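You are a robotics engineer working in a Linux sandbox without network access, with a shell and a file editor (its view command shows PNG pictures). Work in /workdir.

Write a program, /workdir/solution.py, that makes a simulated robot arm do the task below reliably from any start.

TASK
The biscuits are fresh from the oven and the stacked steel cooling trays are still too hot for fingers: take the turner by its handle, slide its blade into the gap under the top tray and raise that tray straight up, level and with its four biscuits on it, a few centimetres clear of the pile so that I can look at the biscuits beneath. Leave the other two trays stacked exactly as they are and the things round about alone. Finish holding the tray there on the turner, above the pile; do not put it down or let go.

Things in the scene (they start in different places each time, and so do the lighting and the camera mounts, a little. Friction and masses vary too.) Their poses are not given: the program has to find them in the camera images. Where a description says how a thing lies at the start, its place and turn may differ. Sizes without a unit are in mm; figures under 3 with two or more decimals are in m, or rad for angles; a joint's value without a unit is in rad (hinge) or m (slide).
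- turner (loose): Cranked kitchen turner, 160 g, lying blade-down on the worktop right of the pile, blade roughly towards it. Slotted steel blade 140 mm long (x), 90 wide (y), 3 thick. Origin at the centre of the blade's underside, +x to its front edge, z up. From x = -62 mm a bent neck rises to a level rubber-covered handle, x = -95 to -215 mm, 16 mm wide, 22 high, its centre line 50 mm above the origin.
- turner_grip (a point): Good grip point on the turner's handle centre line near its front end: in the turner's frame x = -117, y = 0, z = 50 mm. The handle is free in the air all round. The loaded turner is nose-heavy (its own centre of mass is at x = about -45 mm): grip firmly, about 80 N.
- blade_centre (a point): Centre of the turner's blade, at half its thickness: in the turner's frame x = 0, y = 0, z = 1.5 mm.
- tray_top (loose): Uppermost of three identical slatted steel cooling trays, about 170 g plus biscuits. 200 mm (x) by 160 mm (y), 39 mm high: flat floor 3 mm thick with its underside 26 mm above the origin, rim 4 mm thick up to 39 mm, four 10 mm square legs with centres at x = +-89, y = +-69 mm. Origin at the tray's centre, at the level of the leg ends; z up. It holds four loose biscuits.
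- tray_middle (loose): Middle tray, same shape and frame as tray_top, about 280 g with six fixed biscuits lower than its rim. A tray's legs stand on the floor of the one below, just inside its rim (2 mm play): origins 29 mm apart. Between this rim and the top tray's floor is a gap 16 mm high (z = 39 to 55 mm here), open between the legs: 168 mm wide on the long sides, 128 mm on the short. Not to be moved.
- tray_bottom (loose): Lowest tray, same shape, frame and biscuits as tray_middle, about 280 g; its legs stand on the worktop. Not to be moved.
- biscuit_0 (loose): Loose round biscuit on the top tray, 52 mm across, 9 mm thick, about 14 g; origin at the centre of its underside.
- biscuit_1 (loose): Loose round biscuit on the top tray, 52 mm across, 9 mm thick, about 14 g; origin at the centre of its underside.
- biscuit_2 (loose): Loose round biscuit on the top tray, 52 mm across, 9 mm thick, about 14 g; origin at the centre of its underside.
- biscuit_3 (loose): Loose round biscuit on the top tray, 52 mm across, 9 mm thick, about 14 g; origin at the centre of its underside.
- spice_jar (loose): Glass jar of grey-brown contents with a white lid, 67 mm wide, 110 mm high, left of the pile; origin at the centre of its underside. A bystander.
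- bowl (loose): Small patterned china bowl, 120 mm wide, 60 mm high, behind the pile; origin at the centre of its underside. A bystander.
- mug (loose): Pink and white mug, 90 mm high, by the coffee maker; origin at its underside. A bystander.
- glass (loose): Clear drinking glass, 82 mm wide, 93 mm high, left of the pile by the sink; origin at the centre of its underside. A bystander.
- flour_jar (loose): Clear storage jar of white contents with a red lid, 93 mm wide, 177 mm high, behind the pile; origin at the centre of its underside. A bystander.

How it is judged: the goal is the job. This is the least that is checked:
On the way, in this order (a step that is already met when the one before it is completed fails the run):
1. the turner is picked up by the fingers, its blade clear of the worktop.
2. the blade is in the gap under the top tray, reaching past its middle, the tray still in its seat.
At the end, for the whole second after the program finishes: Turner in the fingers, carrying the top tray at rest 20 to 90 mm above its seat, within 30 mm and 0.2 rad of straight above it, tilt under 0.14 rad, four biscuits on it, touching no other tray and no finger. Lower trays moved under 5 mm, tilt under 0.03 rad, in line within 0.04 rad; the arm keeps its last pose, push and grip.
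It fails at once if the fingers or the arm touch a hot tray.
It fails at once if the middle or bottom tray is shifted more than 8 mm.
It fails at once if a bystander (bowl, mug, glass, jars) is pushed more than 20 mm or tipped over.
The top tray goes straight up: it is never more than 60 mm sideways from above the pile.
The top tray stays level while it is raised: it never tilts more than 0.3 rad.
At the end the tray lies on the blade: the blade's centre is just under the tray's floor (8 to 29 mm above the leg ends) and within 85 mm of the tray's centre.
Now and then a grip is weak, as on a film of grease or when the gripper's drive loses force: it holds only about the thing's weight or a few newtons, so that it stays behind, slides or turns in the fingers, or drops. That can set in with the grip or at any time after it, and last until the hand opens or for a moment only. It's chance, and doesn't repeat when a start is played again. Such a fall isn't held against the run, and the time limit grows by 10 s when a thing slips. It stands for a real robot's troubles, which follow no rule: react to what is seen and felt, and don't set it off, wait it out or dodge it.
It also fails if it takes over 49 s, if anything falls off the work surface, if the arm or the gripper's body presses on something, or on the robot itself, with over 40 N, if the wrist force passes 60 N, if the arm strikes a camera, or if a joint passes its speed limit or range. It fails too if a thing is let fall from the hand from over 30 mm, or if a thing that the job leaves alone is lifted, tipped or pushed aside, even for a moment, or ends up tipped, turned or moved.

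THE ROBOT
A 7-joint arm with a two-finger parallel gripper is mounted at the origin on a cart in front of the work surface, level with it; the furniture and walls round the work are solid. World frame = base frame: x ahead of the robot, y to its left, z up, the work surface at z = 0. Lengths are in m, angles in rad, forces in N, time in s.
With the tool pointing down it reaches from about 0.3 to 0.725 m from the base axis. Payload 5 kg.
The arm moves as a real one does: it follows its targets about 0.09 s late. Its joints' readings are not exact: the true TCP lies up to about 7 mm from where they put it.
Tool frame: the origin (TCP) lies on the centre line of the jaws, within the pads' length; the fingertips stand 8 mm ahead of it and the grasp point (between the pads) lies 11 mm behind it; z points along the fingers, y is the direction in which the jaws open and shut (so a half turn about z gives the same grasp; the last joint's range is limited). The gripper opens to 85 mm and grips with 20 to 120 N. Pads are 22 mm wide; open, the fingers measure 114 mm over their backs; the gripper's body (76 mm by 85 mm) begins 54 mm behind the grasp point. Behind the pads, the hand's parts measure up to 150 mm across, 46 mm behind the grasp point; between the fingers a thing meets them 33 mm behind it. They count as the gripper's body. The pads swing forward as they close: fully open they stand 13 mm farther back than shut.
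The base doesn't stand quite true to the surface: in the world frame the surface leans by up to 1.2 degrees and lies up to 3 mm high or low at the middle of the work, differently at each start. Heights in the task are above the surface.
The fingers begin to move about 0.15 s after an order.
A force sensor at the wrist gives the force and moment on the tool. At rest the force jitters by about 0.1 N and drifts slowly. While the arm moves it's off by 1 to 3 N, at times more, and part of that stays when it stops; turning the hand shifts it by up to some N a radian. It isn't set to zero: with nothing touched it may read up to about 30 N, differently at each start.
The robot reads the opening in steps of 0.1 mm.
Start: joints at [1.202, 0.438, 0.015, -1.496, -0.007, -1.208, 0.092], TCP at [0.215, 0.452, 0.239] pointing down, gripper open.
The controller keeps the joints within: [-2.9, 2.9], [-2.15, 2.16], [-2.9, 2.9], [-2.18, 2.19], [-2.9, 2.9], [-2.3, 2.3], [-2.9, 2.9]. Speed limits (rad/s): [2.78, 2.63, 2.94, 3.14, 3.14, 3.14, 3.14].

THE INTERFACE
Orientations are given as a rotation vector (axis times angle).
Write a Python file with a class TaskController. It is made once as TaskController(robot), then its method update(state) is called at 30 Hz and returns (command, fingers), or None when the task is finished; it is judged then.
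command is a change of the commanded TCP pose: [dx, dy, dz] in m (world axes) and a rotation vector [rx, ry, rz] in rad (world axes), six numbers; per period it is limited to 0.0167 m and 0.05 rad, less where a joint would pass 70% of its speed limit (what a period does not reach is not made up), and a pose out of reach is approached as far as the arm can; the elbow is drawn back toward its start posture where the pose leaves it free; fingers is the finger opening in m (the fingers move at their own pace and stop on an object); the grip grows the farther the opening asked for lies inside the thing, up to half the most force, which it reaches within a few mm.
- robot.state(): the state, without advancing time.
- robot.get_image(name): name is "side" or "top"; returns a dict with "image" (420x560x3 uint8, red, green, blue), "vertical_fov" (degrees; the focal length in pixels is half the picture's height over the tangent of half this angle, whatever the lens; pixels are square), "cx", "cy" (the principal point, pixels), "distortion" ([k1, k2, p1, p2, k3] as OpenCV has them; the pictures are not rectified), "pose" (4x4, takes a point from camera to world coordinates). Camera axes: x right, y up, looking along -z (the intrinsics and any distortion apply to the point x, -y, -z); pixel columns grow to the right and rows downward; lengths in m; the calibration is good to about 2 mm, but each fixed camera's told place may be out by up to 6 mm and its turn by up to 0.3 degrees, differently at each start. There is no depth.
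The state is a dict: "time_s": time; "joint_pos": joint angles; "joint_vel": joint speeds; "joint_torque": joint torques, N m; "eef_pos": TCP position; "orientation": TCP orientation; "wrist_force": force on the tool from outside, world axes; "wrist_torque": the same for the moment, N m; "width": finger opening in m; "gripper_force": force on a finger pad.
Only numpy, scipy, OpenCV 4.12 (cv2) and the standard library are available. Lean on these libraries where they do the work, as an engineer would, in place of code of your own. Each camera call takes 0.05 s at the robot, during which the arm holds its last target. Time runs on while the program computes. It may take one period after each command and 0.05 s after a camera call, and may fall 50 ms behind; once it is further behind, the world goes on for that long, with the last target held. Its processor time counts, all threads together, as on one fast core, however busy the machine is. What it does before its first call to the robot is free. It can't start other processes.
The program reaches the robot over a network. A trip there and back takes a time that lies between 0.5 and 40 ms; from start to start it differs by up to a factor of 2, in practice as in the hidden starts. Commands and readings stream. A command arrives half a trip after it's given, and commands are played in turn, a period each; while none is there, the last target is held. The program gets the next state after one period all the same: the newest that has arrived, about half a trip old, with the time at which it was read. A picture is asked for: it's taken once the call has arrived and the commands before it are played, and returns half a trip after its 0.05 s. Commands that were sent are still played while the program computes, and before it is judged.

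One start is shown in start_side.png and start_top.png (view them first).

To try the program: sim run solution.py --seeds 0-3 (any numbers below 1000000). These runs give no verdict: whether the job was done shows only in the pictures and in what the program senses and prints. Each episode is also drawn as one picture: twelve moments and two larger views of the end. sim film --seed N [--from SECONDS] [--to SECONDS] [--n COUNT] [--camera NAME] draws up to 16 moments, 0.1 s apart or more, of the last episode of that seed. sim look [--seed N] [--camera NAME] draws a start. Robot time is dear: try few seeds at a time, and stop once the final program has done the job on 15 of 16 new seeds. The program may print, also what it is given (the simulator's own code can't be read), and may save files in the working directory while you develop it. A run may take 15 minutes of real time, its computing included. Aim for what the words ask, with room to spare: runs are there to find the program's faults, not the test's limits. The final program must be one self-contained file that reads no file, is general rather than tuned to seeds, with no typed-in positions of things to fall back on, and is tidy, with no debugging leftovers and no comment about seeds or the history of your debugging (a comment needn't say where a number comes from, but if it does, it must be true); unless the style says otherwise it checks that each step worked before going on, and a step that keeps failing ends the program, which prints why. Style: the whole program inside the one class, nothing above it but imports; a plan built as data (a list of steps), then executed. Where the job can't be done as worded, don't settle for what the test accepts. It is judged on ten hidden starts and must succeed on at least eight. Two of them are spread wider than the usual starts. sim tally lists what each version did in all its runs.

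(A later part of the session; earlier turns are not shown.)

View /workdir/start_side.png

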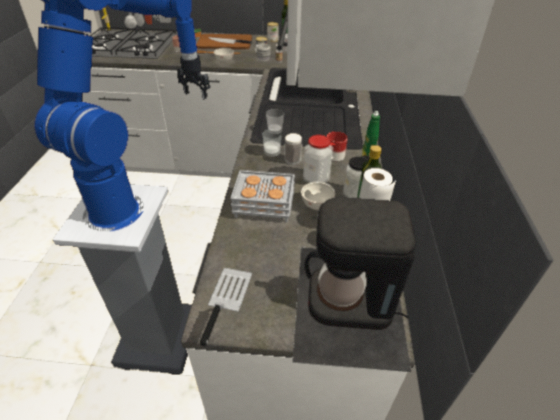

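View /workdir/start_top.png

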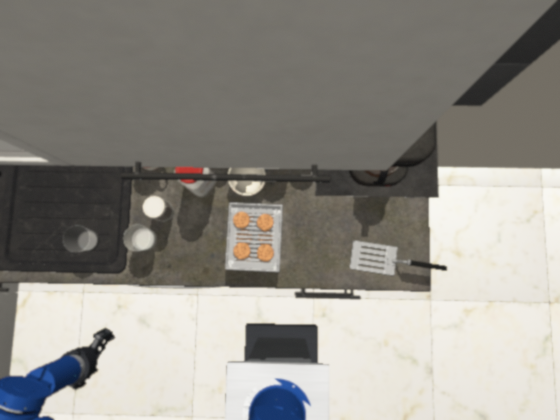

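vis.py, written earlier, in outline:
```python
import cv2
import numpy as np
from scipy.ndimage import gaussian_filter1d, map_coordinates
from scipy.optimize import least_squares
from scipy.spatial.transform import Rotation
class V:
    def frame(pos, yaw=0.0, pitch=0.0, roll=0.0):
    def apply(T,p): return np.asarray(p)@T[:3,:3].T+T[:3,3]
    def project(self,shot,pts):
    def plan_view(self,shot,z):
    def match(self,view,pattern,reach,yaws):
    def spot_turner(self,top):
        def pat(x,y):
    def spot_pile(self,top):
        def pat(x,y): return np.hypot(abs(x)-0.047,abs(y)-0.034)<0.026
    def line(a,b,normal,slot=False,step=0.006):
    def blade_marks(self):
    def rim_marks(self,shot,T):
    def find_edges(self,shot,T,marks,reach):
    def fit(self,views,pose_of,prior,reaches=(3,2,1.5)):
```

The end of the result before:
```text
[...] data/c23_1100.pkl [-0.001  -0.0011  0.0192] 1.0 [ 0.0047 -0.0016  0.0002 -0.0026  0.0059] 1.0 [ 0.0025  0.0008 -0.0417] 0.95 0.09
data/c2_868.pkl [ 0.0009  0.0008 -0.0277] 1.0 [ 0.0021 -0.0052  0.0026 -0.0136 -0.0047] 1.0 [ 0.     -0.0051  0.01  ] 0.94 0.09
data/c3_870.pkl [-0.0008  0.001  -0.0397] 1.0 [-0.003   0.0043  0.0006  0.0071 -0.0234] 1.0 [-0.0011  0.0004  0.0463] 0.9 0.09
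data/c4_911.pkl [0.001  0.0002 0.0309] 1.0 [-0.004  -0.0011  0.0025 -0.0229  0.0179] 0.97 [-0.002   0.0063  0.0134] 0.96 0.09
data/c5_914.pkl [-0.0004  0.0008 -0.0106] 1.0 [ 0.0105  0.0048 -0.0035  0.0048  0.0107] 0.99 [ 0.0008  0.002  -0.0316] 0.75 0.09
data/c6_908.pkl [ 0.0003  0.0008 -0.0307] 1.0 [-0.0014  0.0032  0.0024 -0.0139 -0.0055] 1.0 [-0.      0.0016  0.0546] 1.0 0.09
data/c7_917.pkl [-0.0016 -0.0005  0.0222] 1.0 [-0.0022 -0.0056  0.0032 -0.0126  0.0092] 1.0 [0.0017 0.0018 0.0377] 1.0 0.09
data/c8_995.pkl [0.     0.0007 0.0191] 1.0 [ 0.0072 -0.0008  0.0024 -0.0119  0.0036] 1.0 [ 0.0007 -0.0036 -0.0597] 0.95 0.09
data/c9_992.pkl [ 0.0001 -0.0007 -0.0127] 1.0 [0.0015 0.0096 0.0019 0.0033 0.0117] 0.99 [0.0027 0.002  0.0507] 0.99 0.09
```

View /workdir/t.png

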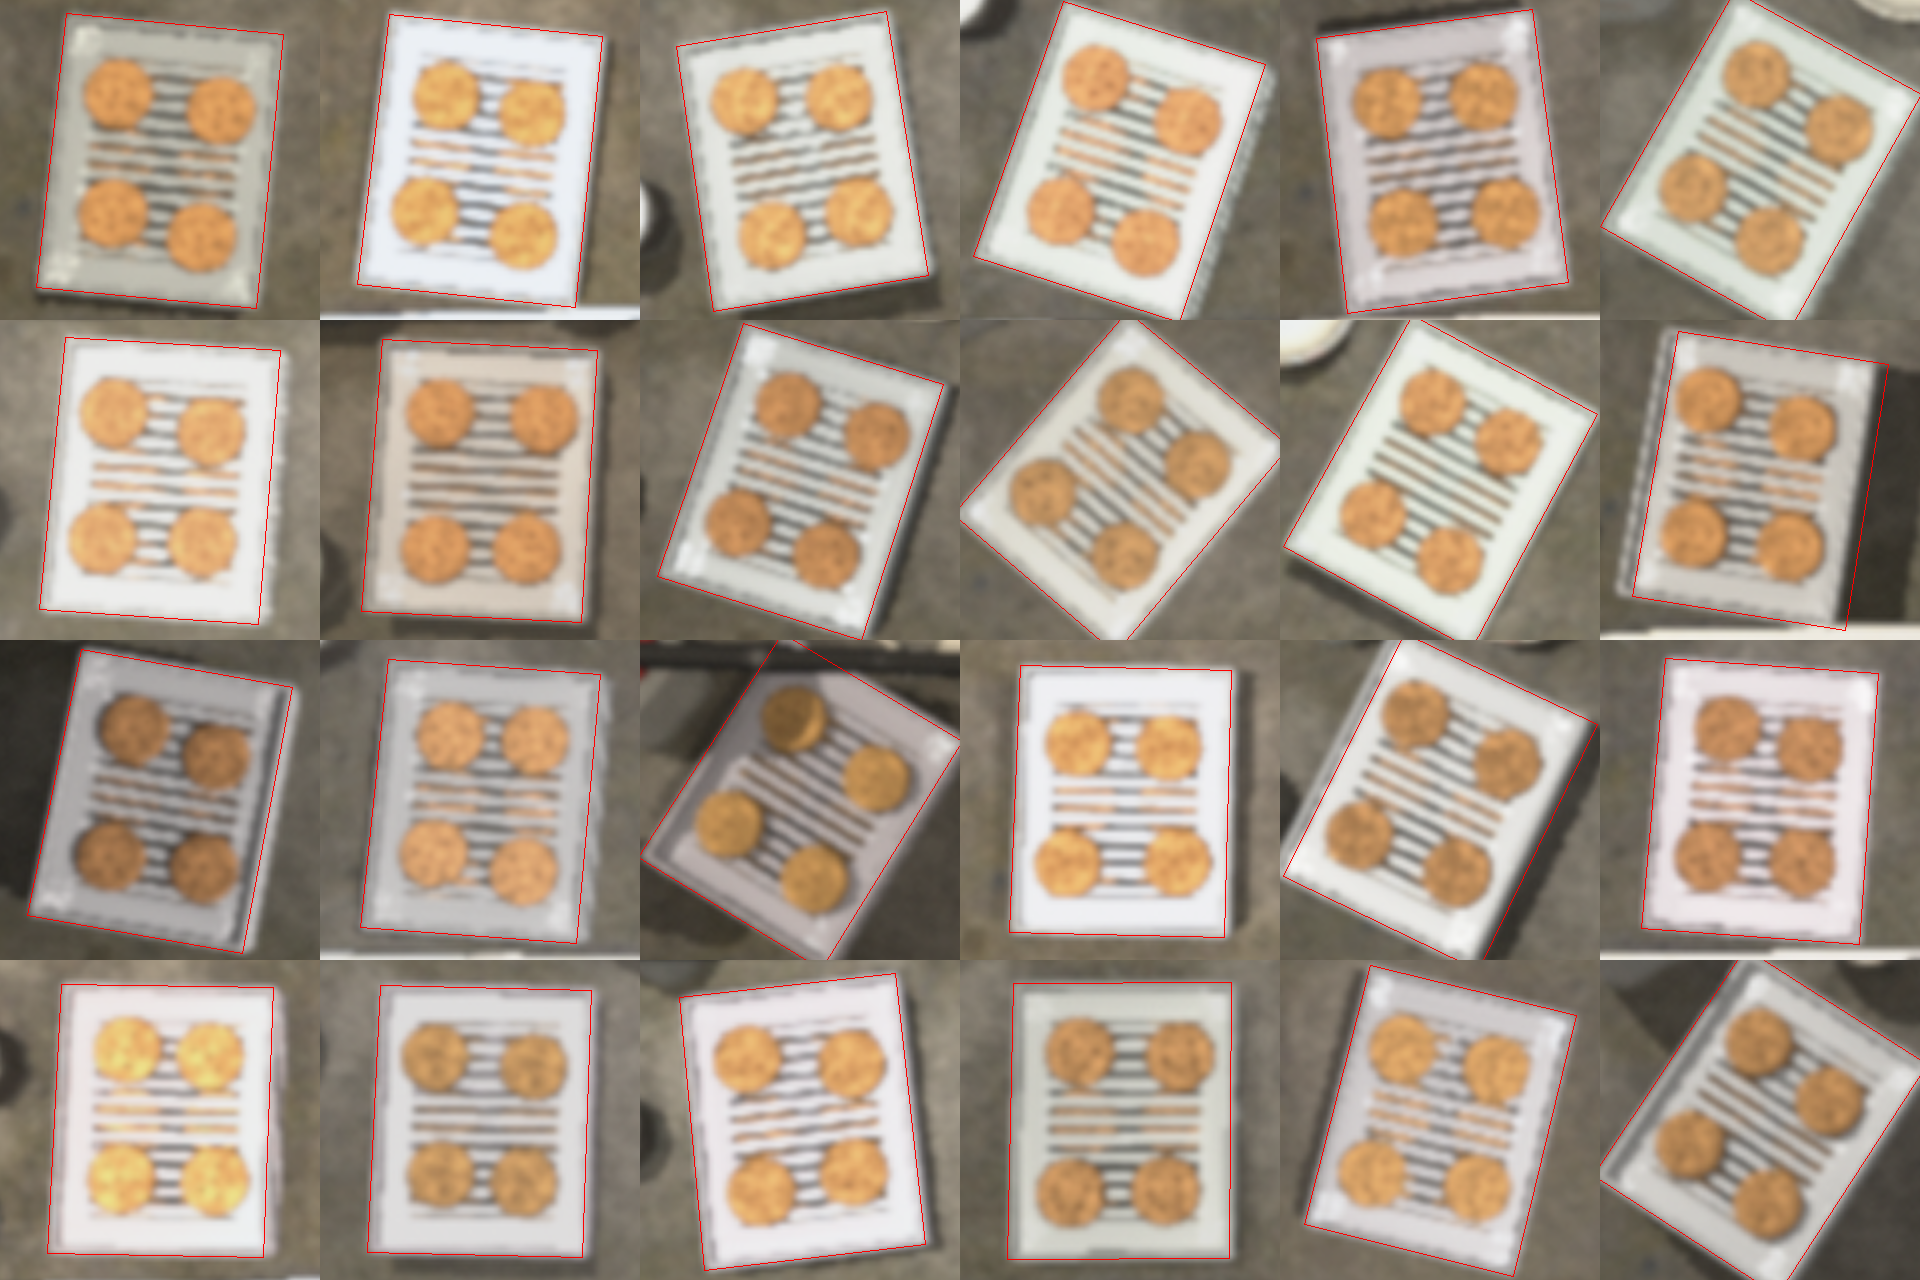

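```bash
cd /workdir; mkdir -p logs; cat > exp_body.py <<'E'

import pickle,os
class TaskController(V):
    def __init__(s,robot):
        s.robot=robot; s.st=robot.state(); s.log=[]; s.shots=[]; s.tag=''; s.fingers=0.05
        s.cmd=s.tcp(); s.g=s.run()
    def tcp(s):
        T=np.eye(4);T[:3,:3]=Rotation.from_rotvec(s.st['orientation']).as_matrix();T[:3,3]=s.st['eef_pos'];return T
    def update(s,st):
        s.st=st; s.log.append(dict(st,tag=s.tag,cmd=s.cmd.copy()))
        T=next(s.g,None)
        if T is None:
            pickle.dump((s.log,s.shots),open('logs/e%d.pkl'%os.getpid(),'wb'));print(os.getpid());return None
        d=np.r_[T[:3,3]-s.cmd[:3,3],Rotation.from_matrix(T[:3,:3]@s.cmd[:3,:3].T).as_rotvec()];s.cmd=T
        return d,s.fingers
    def wait(s,t):
        for _ in range(int(t*30)): yield s.cmd
    def move(s,G,v=0.25,turn=None,tag=None):
        A=s.cmd.copy(); d=G[:3,3]-A[:3,3]; r=Rotation.from_matrix(G[:3,:3]@A[:3,:3].T).as_rotvec()
        if tag: s.tag=tag
        n=int(30*max(1.5*np.linalg.norm(d)/v,1.5*np.linalg.norm(r)/1.3,0.3))
        for i in range(1,n+1):
            u=i/n;u=u*u*(3-2*u);T=np.eye(4);T[:3,3]=A[:3,3]+u*d;T[:3,:3]=Rotation.from_rotvec(u*r).as_matrix()@A[:3,:3];yield T
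    def snap(s,n):
        s.shots.append((n,s.robot.get_image('top'),s.robot.get_image('side'),s.tcp()));return s.shots[-1][1:3]
    def run(s):
        top,side=s.snap('start')
        a=s.spot_turner(top);b=s.spot_pile(top)
        T=s.frame((a[1],a[2],0),a[3]);m=s.blade_marks()
        x,q=s.fit([(top,m)],lambda x,i:T@s.frame((x[0],x[1],0),x[2]),[.01,.01,.1]);T=T@s.frame((x[0],x[1],0),x[2])
        P=s.frame((b[1],b[2],0),b[3]);
        y,q3=s.fit([(top,s.rim_marks(top,P))],lambda x,i:P@s.frame((x[0],x[1],0),x[2]),[.01,.01,.1],(4,2,1.5));P=P@s.frame((y[0],y[1],0),y[2])
        H=s.frame((-0.117,0,0.039),np.pi,0,np.pi)
        up=lambda z:s.frame((0,0,z))
        yield from s.move(s.frame((0.42,0.1,0.25),-0.2,0,np.pi),0.4,tag='go')
        yield from s.move(up(0.12)@T@H,0.4)
        yield from s.move(T@H,0.15,tag='down')
        yield from s.wait(0.4); s.snap('open')
        s.fingers=0.0;s.tag='close'
        yield from s.wait(1.2); s.snap('closed')
        yield from s.move(up(0.12)@T@H,0.15,tag='lift')
        yield from s.wait(0.6); s.snap('lifted')
        E=P@s.frame((0,0,0),np.pi/2)
        B=lambda x,z:E@s.frame((-0.15+x,0,z))@H
        yield from s.move(B(-0.025,0.12),0.2,tag='carry')
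        yield from s.wait(0.6); s.snap('before')
        yield from s.move(B(0.014,0.12),0.1,tag='over')
        s.tag='tare'
        yield from s.wait(0.6); s.snap('over')
        s.tag='touch';f0=s.st['wrist_force'][2]
        for i in range(120):
            yield up(-0.0004)@s.cmd
            if s.st['wrist_force'][2]-f0>3:break
        s.tag='rest'
        yield from s.wait(0.6); s.snap('touch')
        yield from s.move(up(0.015)@s.cmd,0.1,tag='off')
        yield from s.wait(0.6); s.snap('off')
E
cat vis.py exp_body.py > exp.py; sim run exp.py --seeds 0-2; ls pics logs
```

```text
seed 0: ran (17.89 s, 0.29 s of it while the program computed)
  peaks (forces smoothed over 0.04 s; joint_speed as a share of its limit): {'wrist_N': 3.5, 'joint_speed': 0.32}
  printed:
    1213
seed 1: ran (16.3 s, 0.31 s of it while the program computed)
  peaks (forces smoothed over 0.04 s; joint_speed as a share of its limit): {'wrist_N': 3.18, 'joint_speed': 0.25}
  printed:
    1214
seed 2: ran (17.31 s, 0.33 s of it while the program computed)
  peaks (forces smoothed over 0.04 s; joint_speed as a share of its limit): {'wrist_N': 3.09, 'joint_speed': 0.31}
  printed:
    1215
seed 0 drawn, picture: /workdir/pics/film_27_0.png
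seed 1 drawn, picture: /workdir/pics/film_27_1.png
seed 2 drawn, picture: /workdir/pics/film_27_2.png
3 run
logs:
e1213.pkl
e1214.pkl
e1215.pkl

pics:
film_27_0.png
film_27_1.png
film_27_2.png
```

```bash
cd /workdir; python3 -c "import matplotlib" ; cat > plot.py <<'E'
import pickle,sys,numpy as np,cv2
from scipy.spatial.transform import Rotation as R
def panel(t,Y,name,tags,w=1800,h=220):
    im=np.full((h,w,3),255,np.uint8);Y=np.atleast_2d(Y.T).T;lo,hi=Y.min(),Y.max()+1e-9
    px=lambda tt:(tt-t[0])/(t[-1]-t[0])*(w-70)+65
    for k in range(5):
        v=lo+(hi-lo)*k/4;y=int(h-10-(h-25)*k/4);cv2.line(im,(60,y),(w,y),(220,)*3);cv2.putText(im,'%.3f'%v,(0,y),0,.4,(0,0,0))
    for i in range(1,len(t)):
        if tags[i]!=tags[i-1]: x=int(px(t[i]));cv2.line(im,(x,0),(x,h),(200,)*3);cv2.putText(im,tags[i]+' %.1f'%t[i],(x,12+12*(i%2)),0,.4,(0,0,0))
    for c,col in zip(Y.T,[(0,0,255),(0,160,0),(255,0,0),(0,0,0)]):
        cv2.polylines(im,[np.int32(np.c_[px(t),h-10-(c-lo)/(hi-lo)*(h-25)])],False,col,1,cv2.LINE_AA)
    cv2.putText(im,name,(70,h-20),0,.6,(0,0,0));return im
def plot(f,t0=0,t1=99):
    L=[l for l in pickle.load(open(f,'rb'))[0] if t0<=l['time_s']<=t1];A=lambda k:np.array([l[k] for l in L]);t=A('time_s');tg=A('tag')
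    Rm=R.from_rotvec(A('orientation'));tq=Rm.inv().apply(A('wrist_torque'));F=Rm.inv().apply(A('wrist_force'))
    return np.vstack([panel(t,F-F[0],'F tool',tg),panel(t,tq-tq[0],'T tool',tg),panel(t,np.clip(1e3*(A('eef_pos')-A('cmd')[:,:3,3]),-3,3),'err',tg,h=120),panel(t,np.c_[A('gripper_force'),np.minimum(A('width')*1e3,30)],'grip',tg,h=120)])
if __name__=='__main__':
    cv2.imwrite('p.png',np.vstack([plot(f,float(sys.argv[1]),float(sys.argv[2])) for f in sys.argv[3:]]))
E
python3 plot.py 0 99 logs/e*.pkl
cat > sh.py <<'E'
import pickle,sys,cv2,numpy as np
S=pickle.load(open(sys.argv[1],'rb'))[1]
z=lambda a:cv2.resize(a[...,::-1],None,fx=1.6,fy=1.6,interpolation=cv2.INTER_CUBIC)
ims=[np.vstack([z(t['image'][140:330,180:480]),z(s['image'][100:370,120:420])]) for n,t,s,T in S]
ims+=[ims[0]*0]*(-len(ims)%4)
cv2.imwrite('s.png',np.vstack([np.hstack(ims[i:i+4]) for i in range(0,len(ims),4)]))
E
python3 sh.py logs/e1213.pkl
```

View /workdir/p.png

View /workdir/s.png

View /workdir/pics/film_27_0.png

```text
Traceback (most recent call last):
  File "<string>", line 1, in <module>
    import matplotlib
ModuleNotFoundError: No module named 'matplotlib'
```

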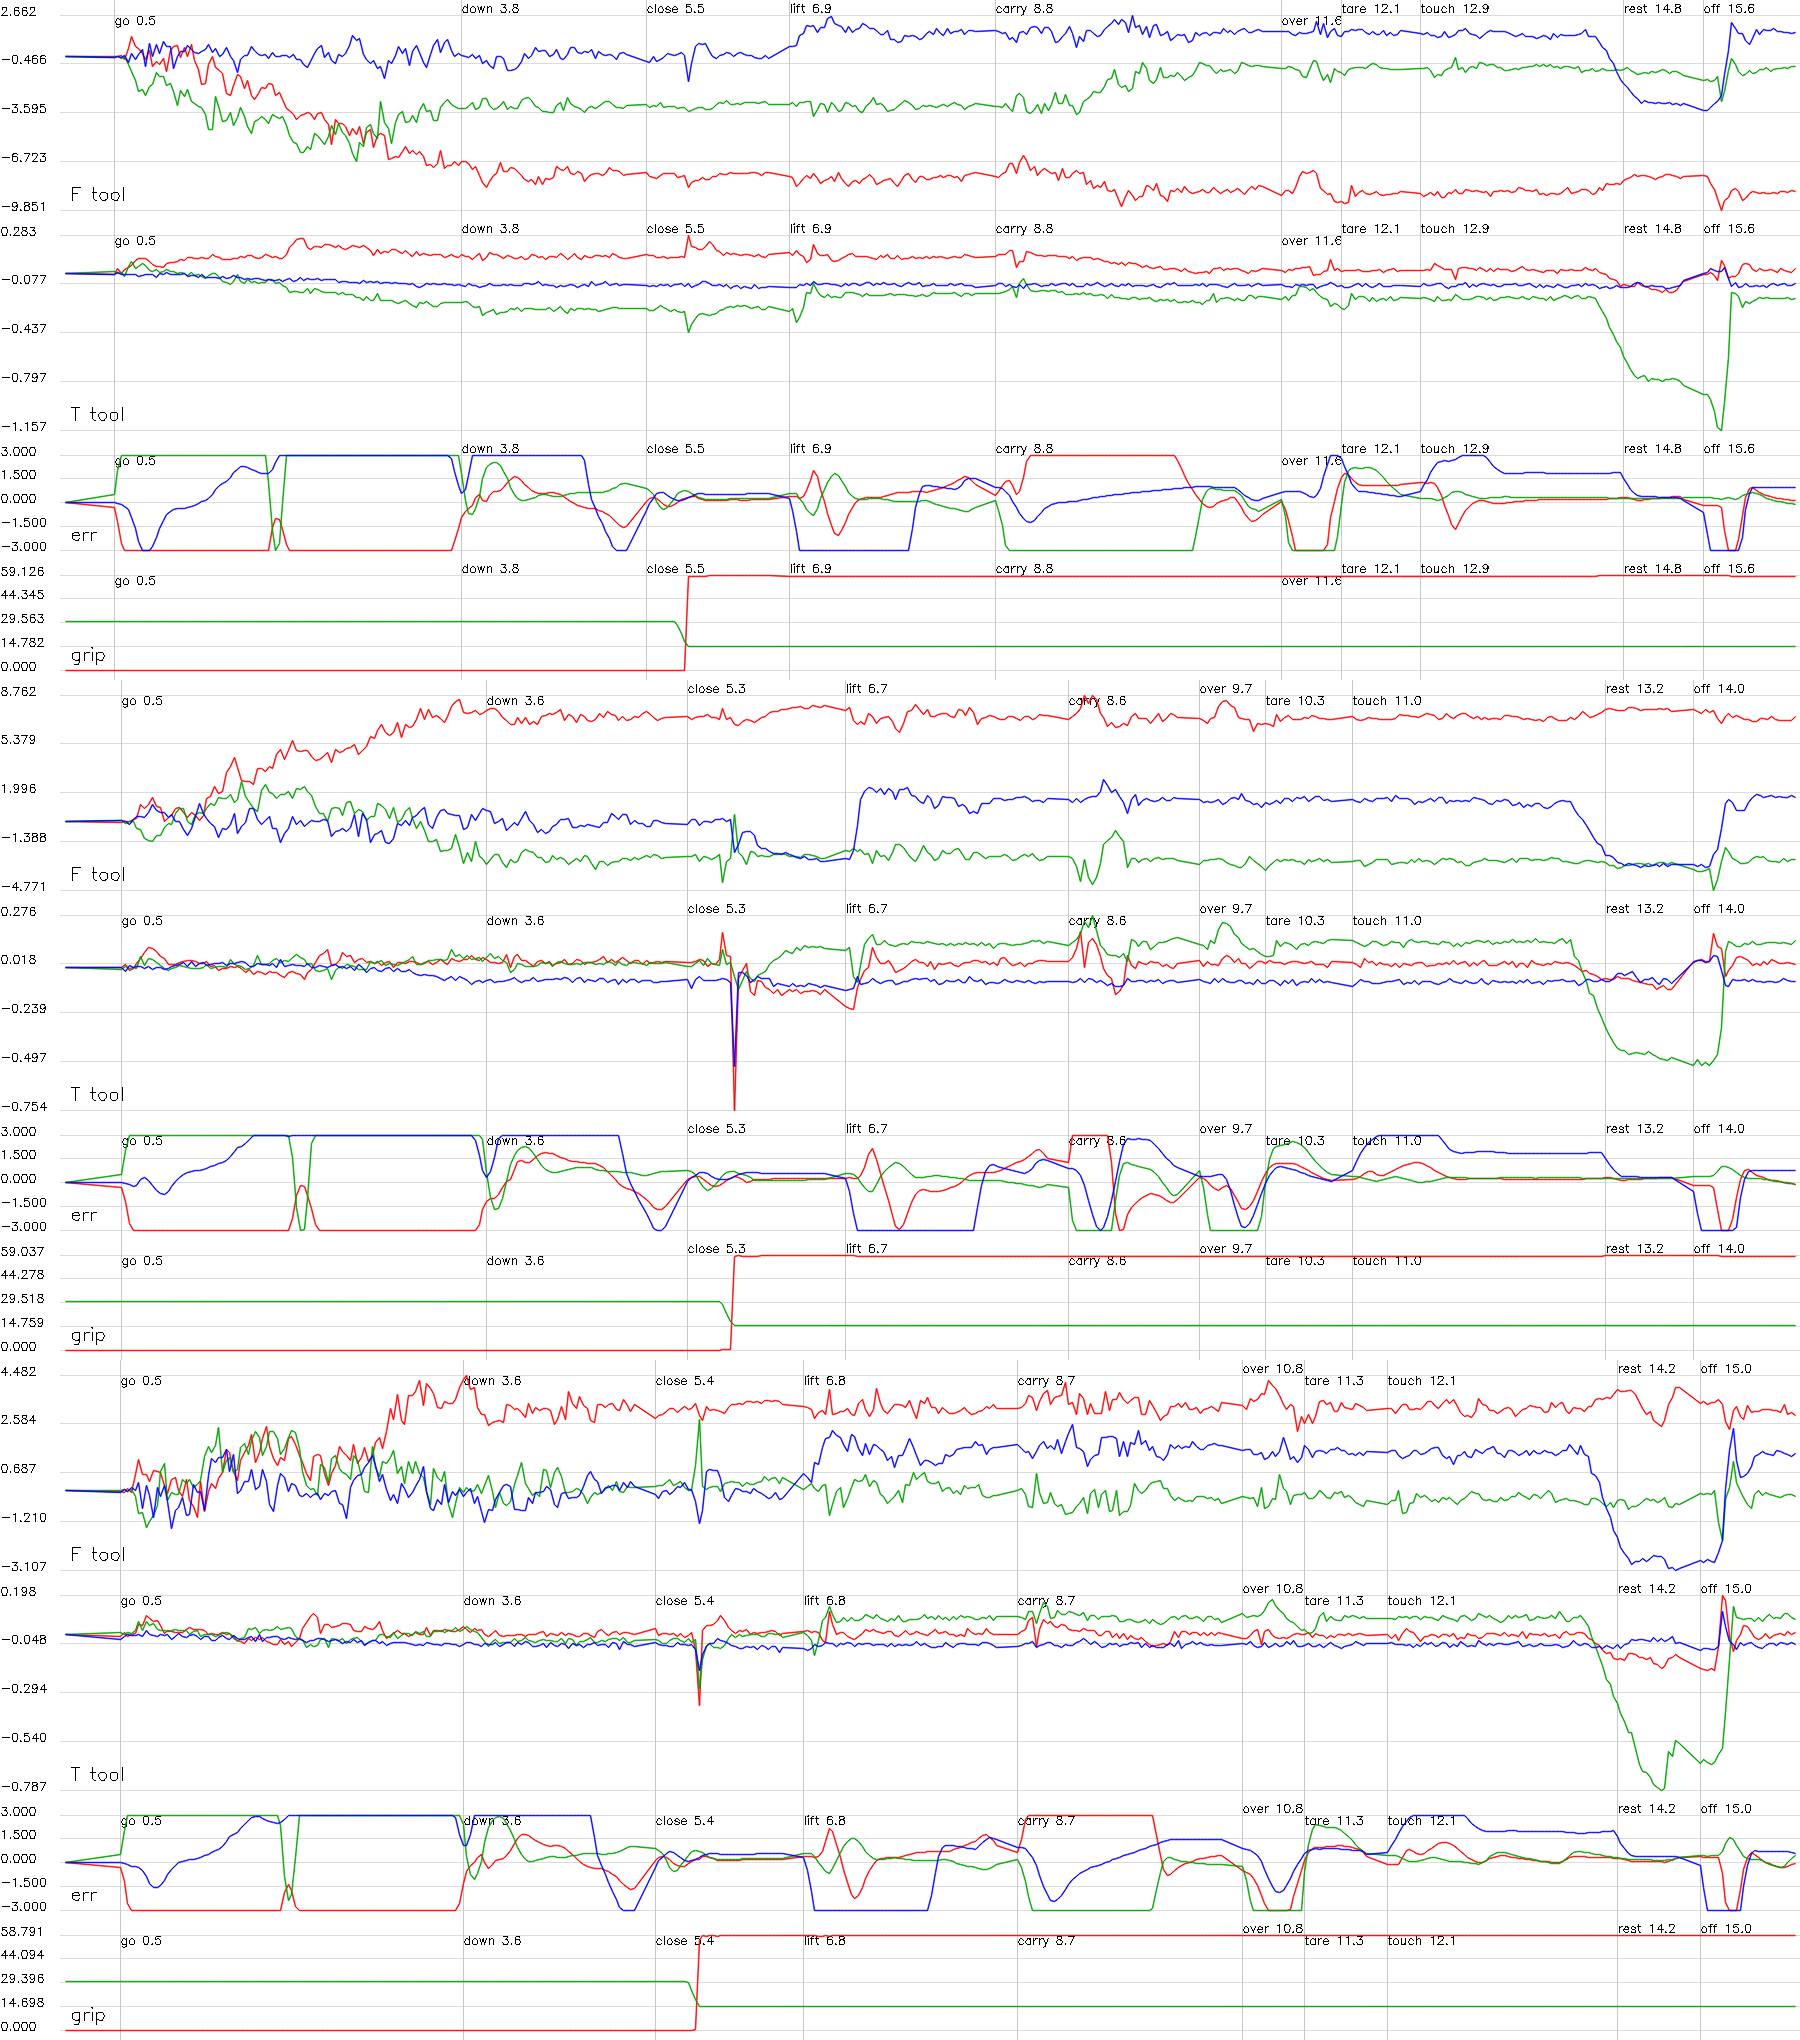

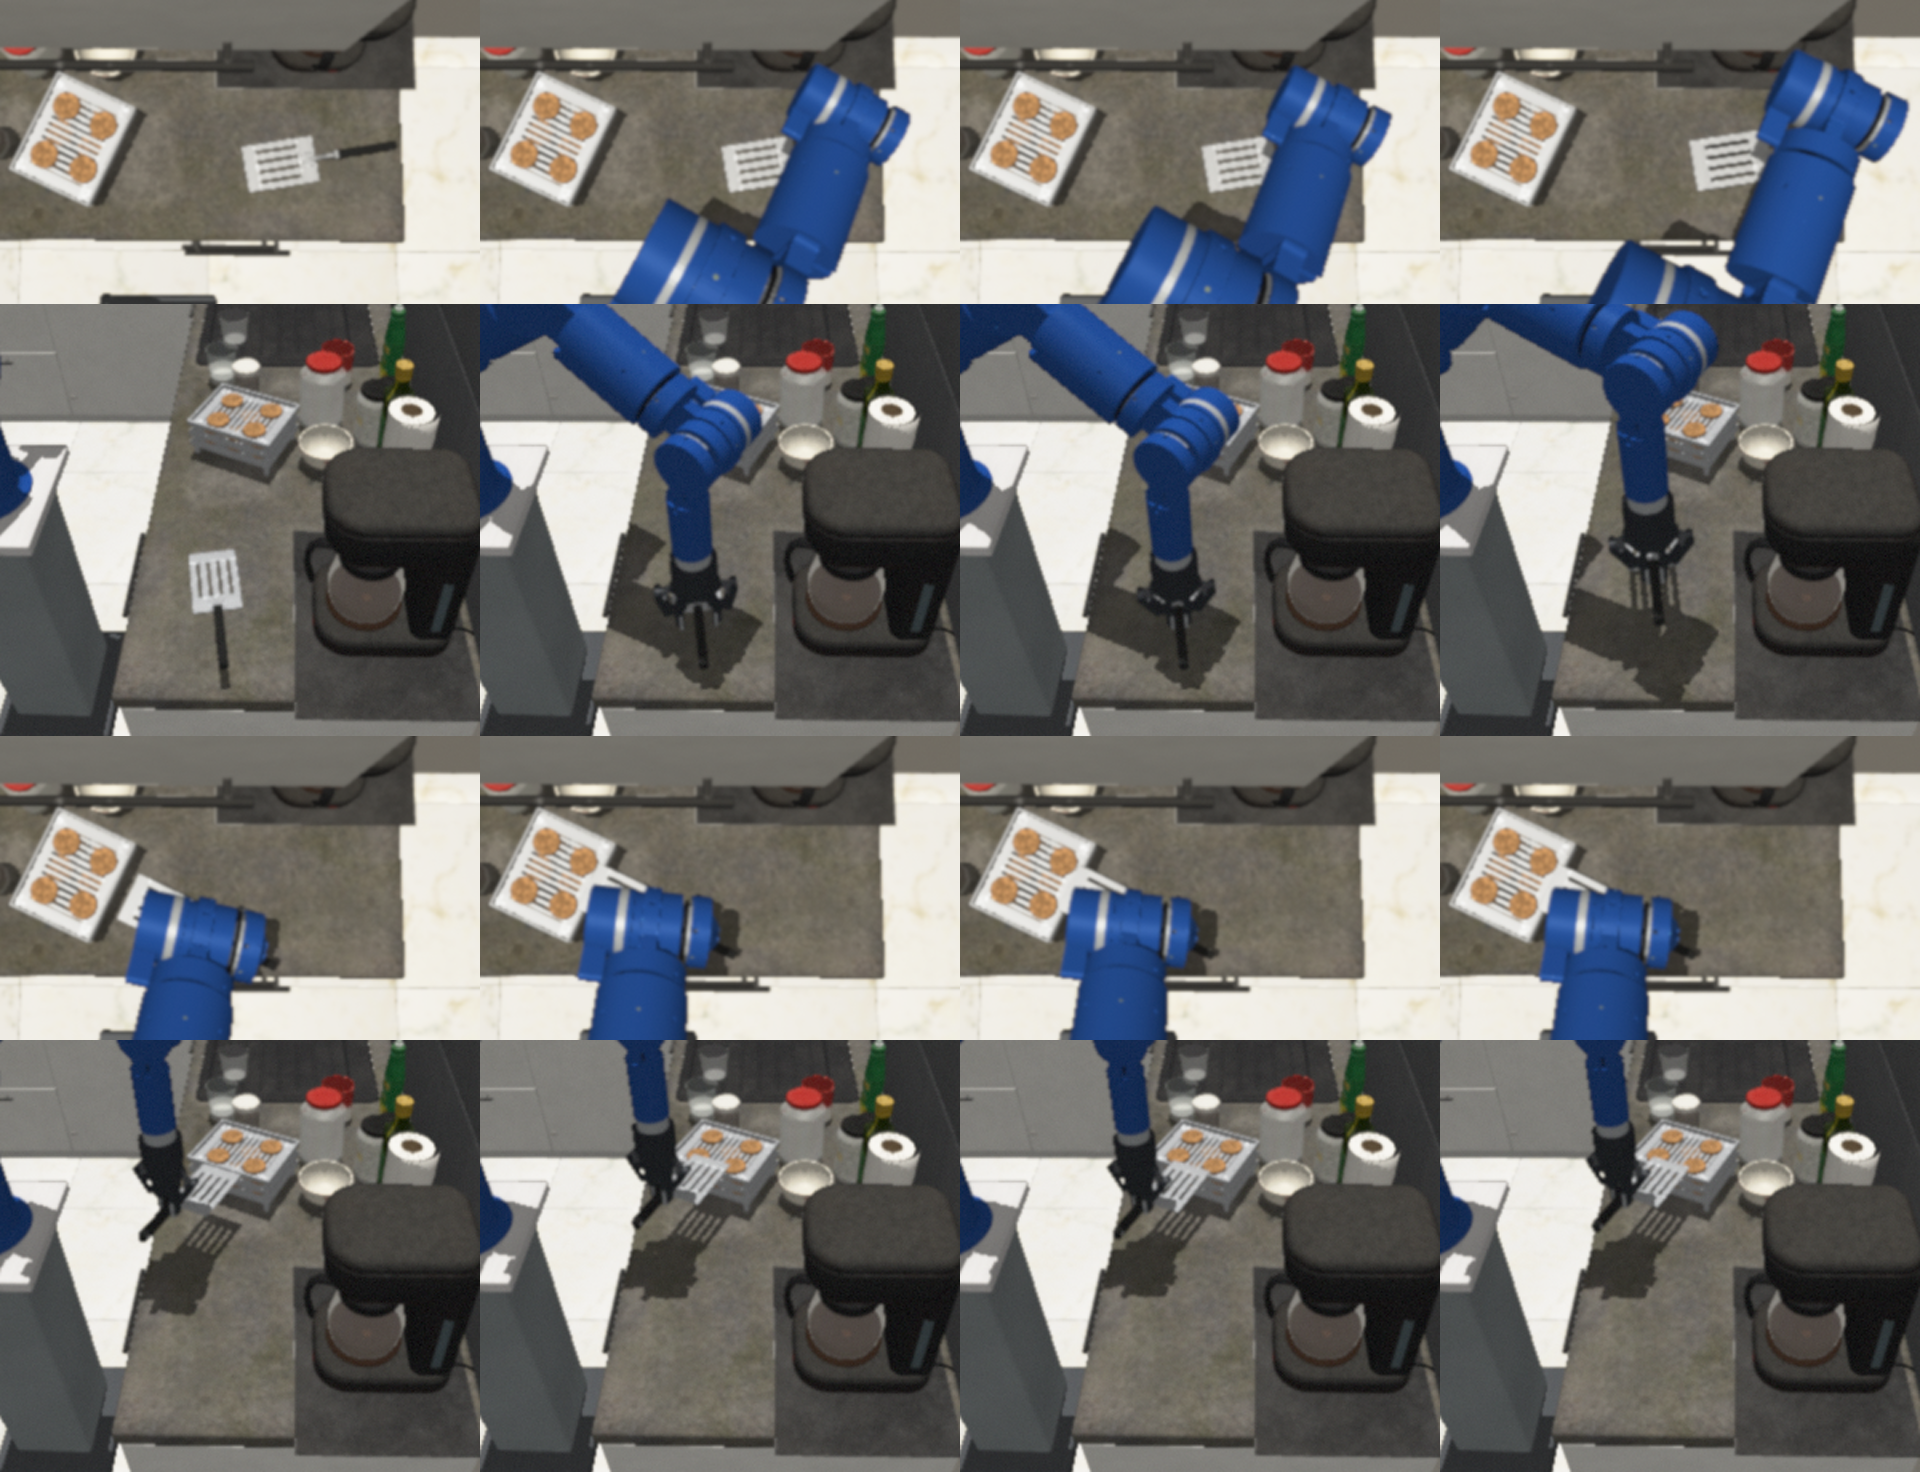

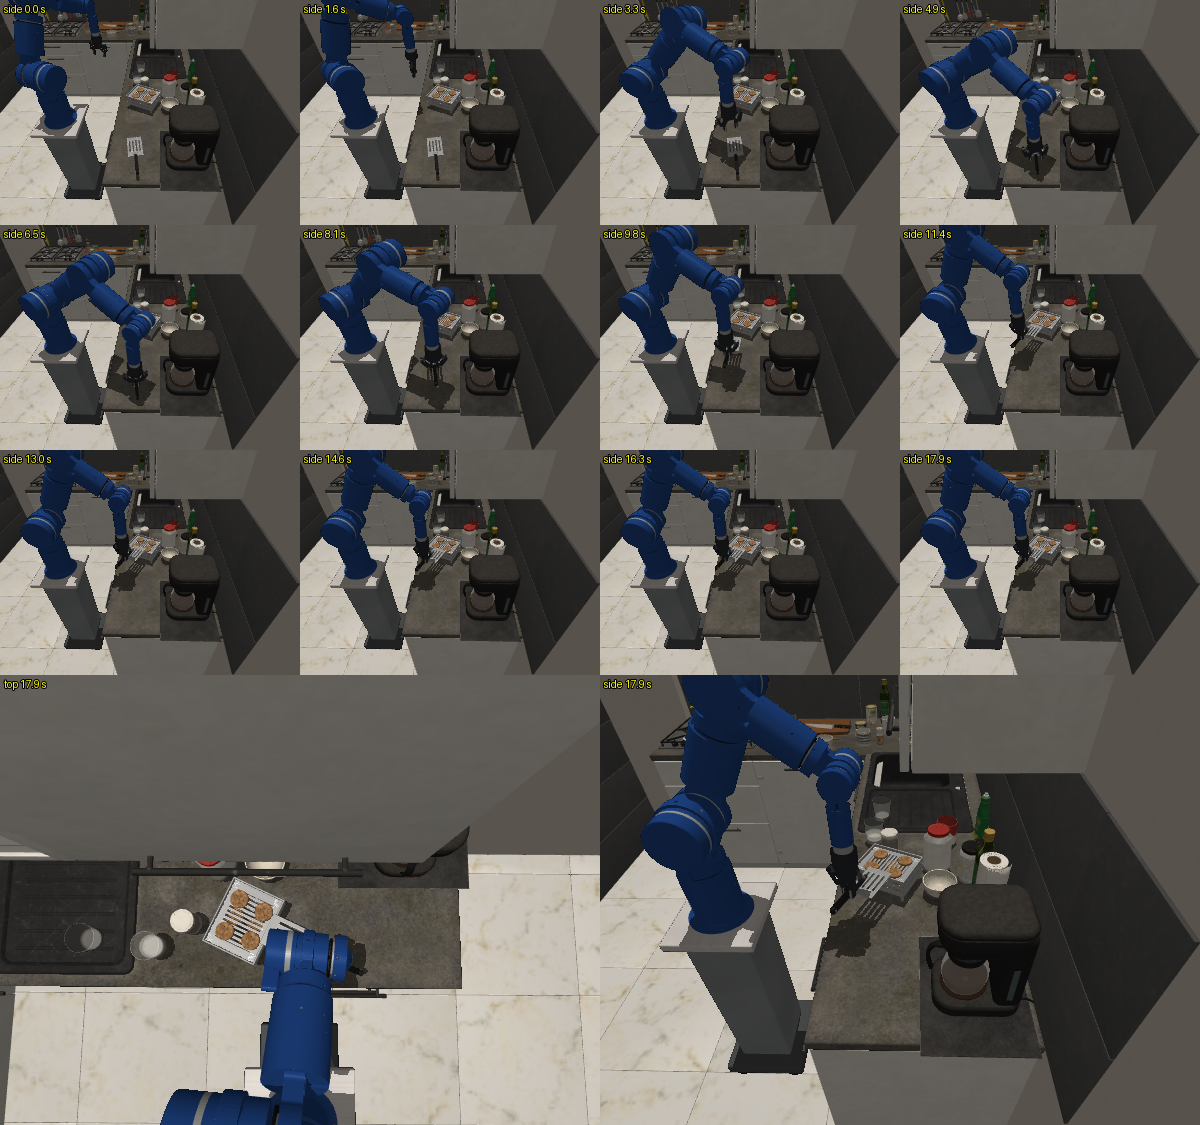

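```bash
cd /workdir; cat > an.py <<'E'
import pickle,glob,numpy as np,cv2
from plot import *
from vis import *
np.set_printoptions(precision=3,suppress=True,linewidth=200)
ims=[]
for f in sorted(glob.glob('logs/e*.pkl')):
    L=pickle.load(open(f,'rb'))[0];A=lambda k:np.array([l[k] for l in L]);t=A('time_s');tg=A('tag')
    Rm=R.from_rotvec(A('orientation'));tq=Rm.inv().apply(A('wrist_torque'));F=Rm.inv().apply(A('wrist_force'))
    ims.append(panel(t,A('wrist_torque'),'T world',tg,h=180));ims.append(panel(t,A('wrist_force'),'F world',tg,h=180))
    m=np.isin(tg,['go','down']);M=Rm.as_matrix()
    X=np.c_[np.ones(len(t)),M[:,0,1],M[:,1,1],F[:,0]]
    for cols in([0,1,2],[0,3],[0,1,2,3]):
        c=np.linalg.lstsq(X[m][:,cols],tq[m,1],rcond=None)[0];r=tq[:,1]-X[:,cols]@c;print(f,cols,c,r[m].std())
    ims.append(panel(t,np.clip(np.c_[r,np.convolve(r,np.ones(5)/5,'same')],-.1,.25),'res',tg))
cv2.imwrite('p.png',np.vstack(ims))
d=pickle.load(open(glob.glob('data/c2_*')[0],'rb'))
cv2.imwrite('s.png',np.vstack([cv2.resize(d['top'][0]['image'][100:260,:,::-1],None,fx=3,fy=3),cv2.resize(d['side'][0]['image'][:260,:,::-1],None,fx=3,fy=3)]))
E
python3 an.py
```

View /workdir/p.png

View /workdir/s.png

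```text
logs/e1213.pkl [0, 1, 2] [ 0.025  0.143 -0.057] 0.022798444581158855
logs/e1213.pkl [0, 3] [-0.024  0.036] 0.020070112420795896
logs/e1213.pkl [0, 1, 2, 3] [-0.003  0.052 -0.014  0.024] 0.018725485469476718
logs/e1214.pkl [0, 1, 2] [-0.021 -0.009  0.005] 0.02119240898220748
logs/e1214.pkl [0, 3] [-0.026  0.004] 0.02038773773285355
logs/e1214.pkl [0, 1, 2, 3] [-0.02   0.083  0.009  0.025] 0.017598131832198615
logs/e1215.pkl [0, 1, 2] [0.027 0.025 0.011] 0.02423646347406858
logs/e1215.pkl [0, 3] [ 0.014 -0.004] 0.027576922320101737
logs/e1215.pkl [0, 1, 2, 3] [ 0.017  0.059 -0.014  0.025] 0.0199485783083583
```

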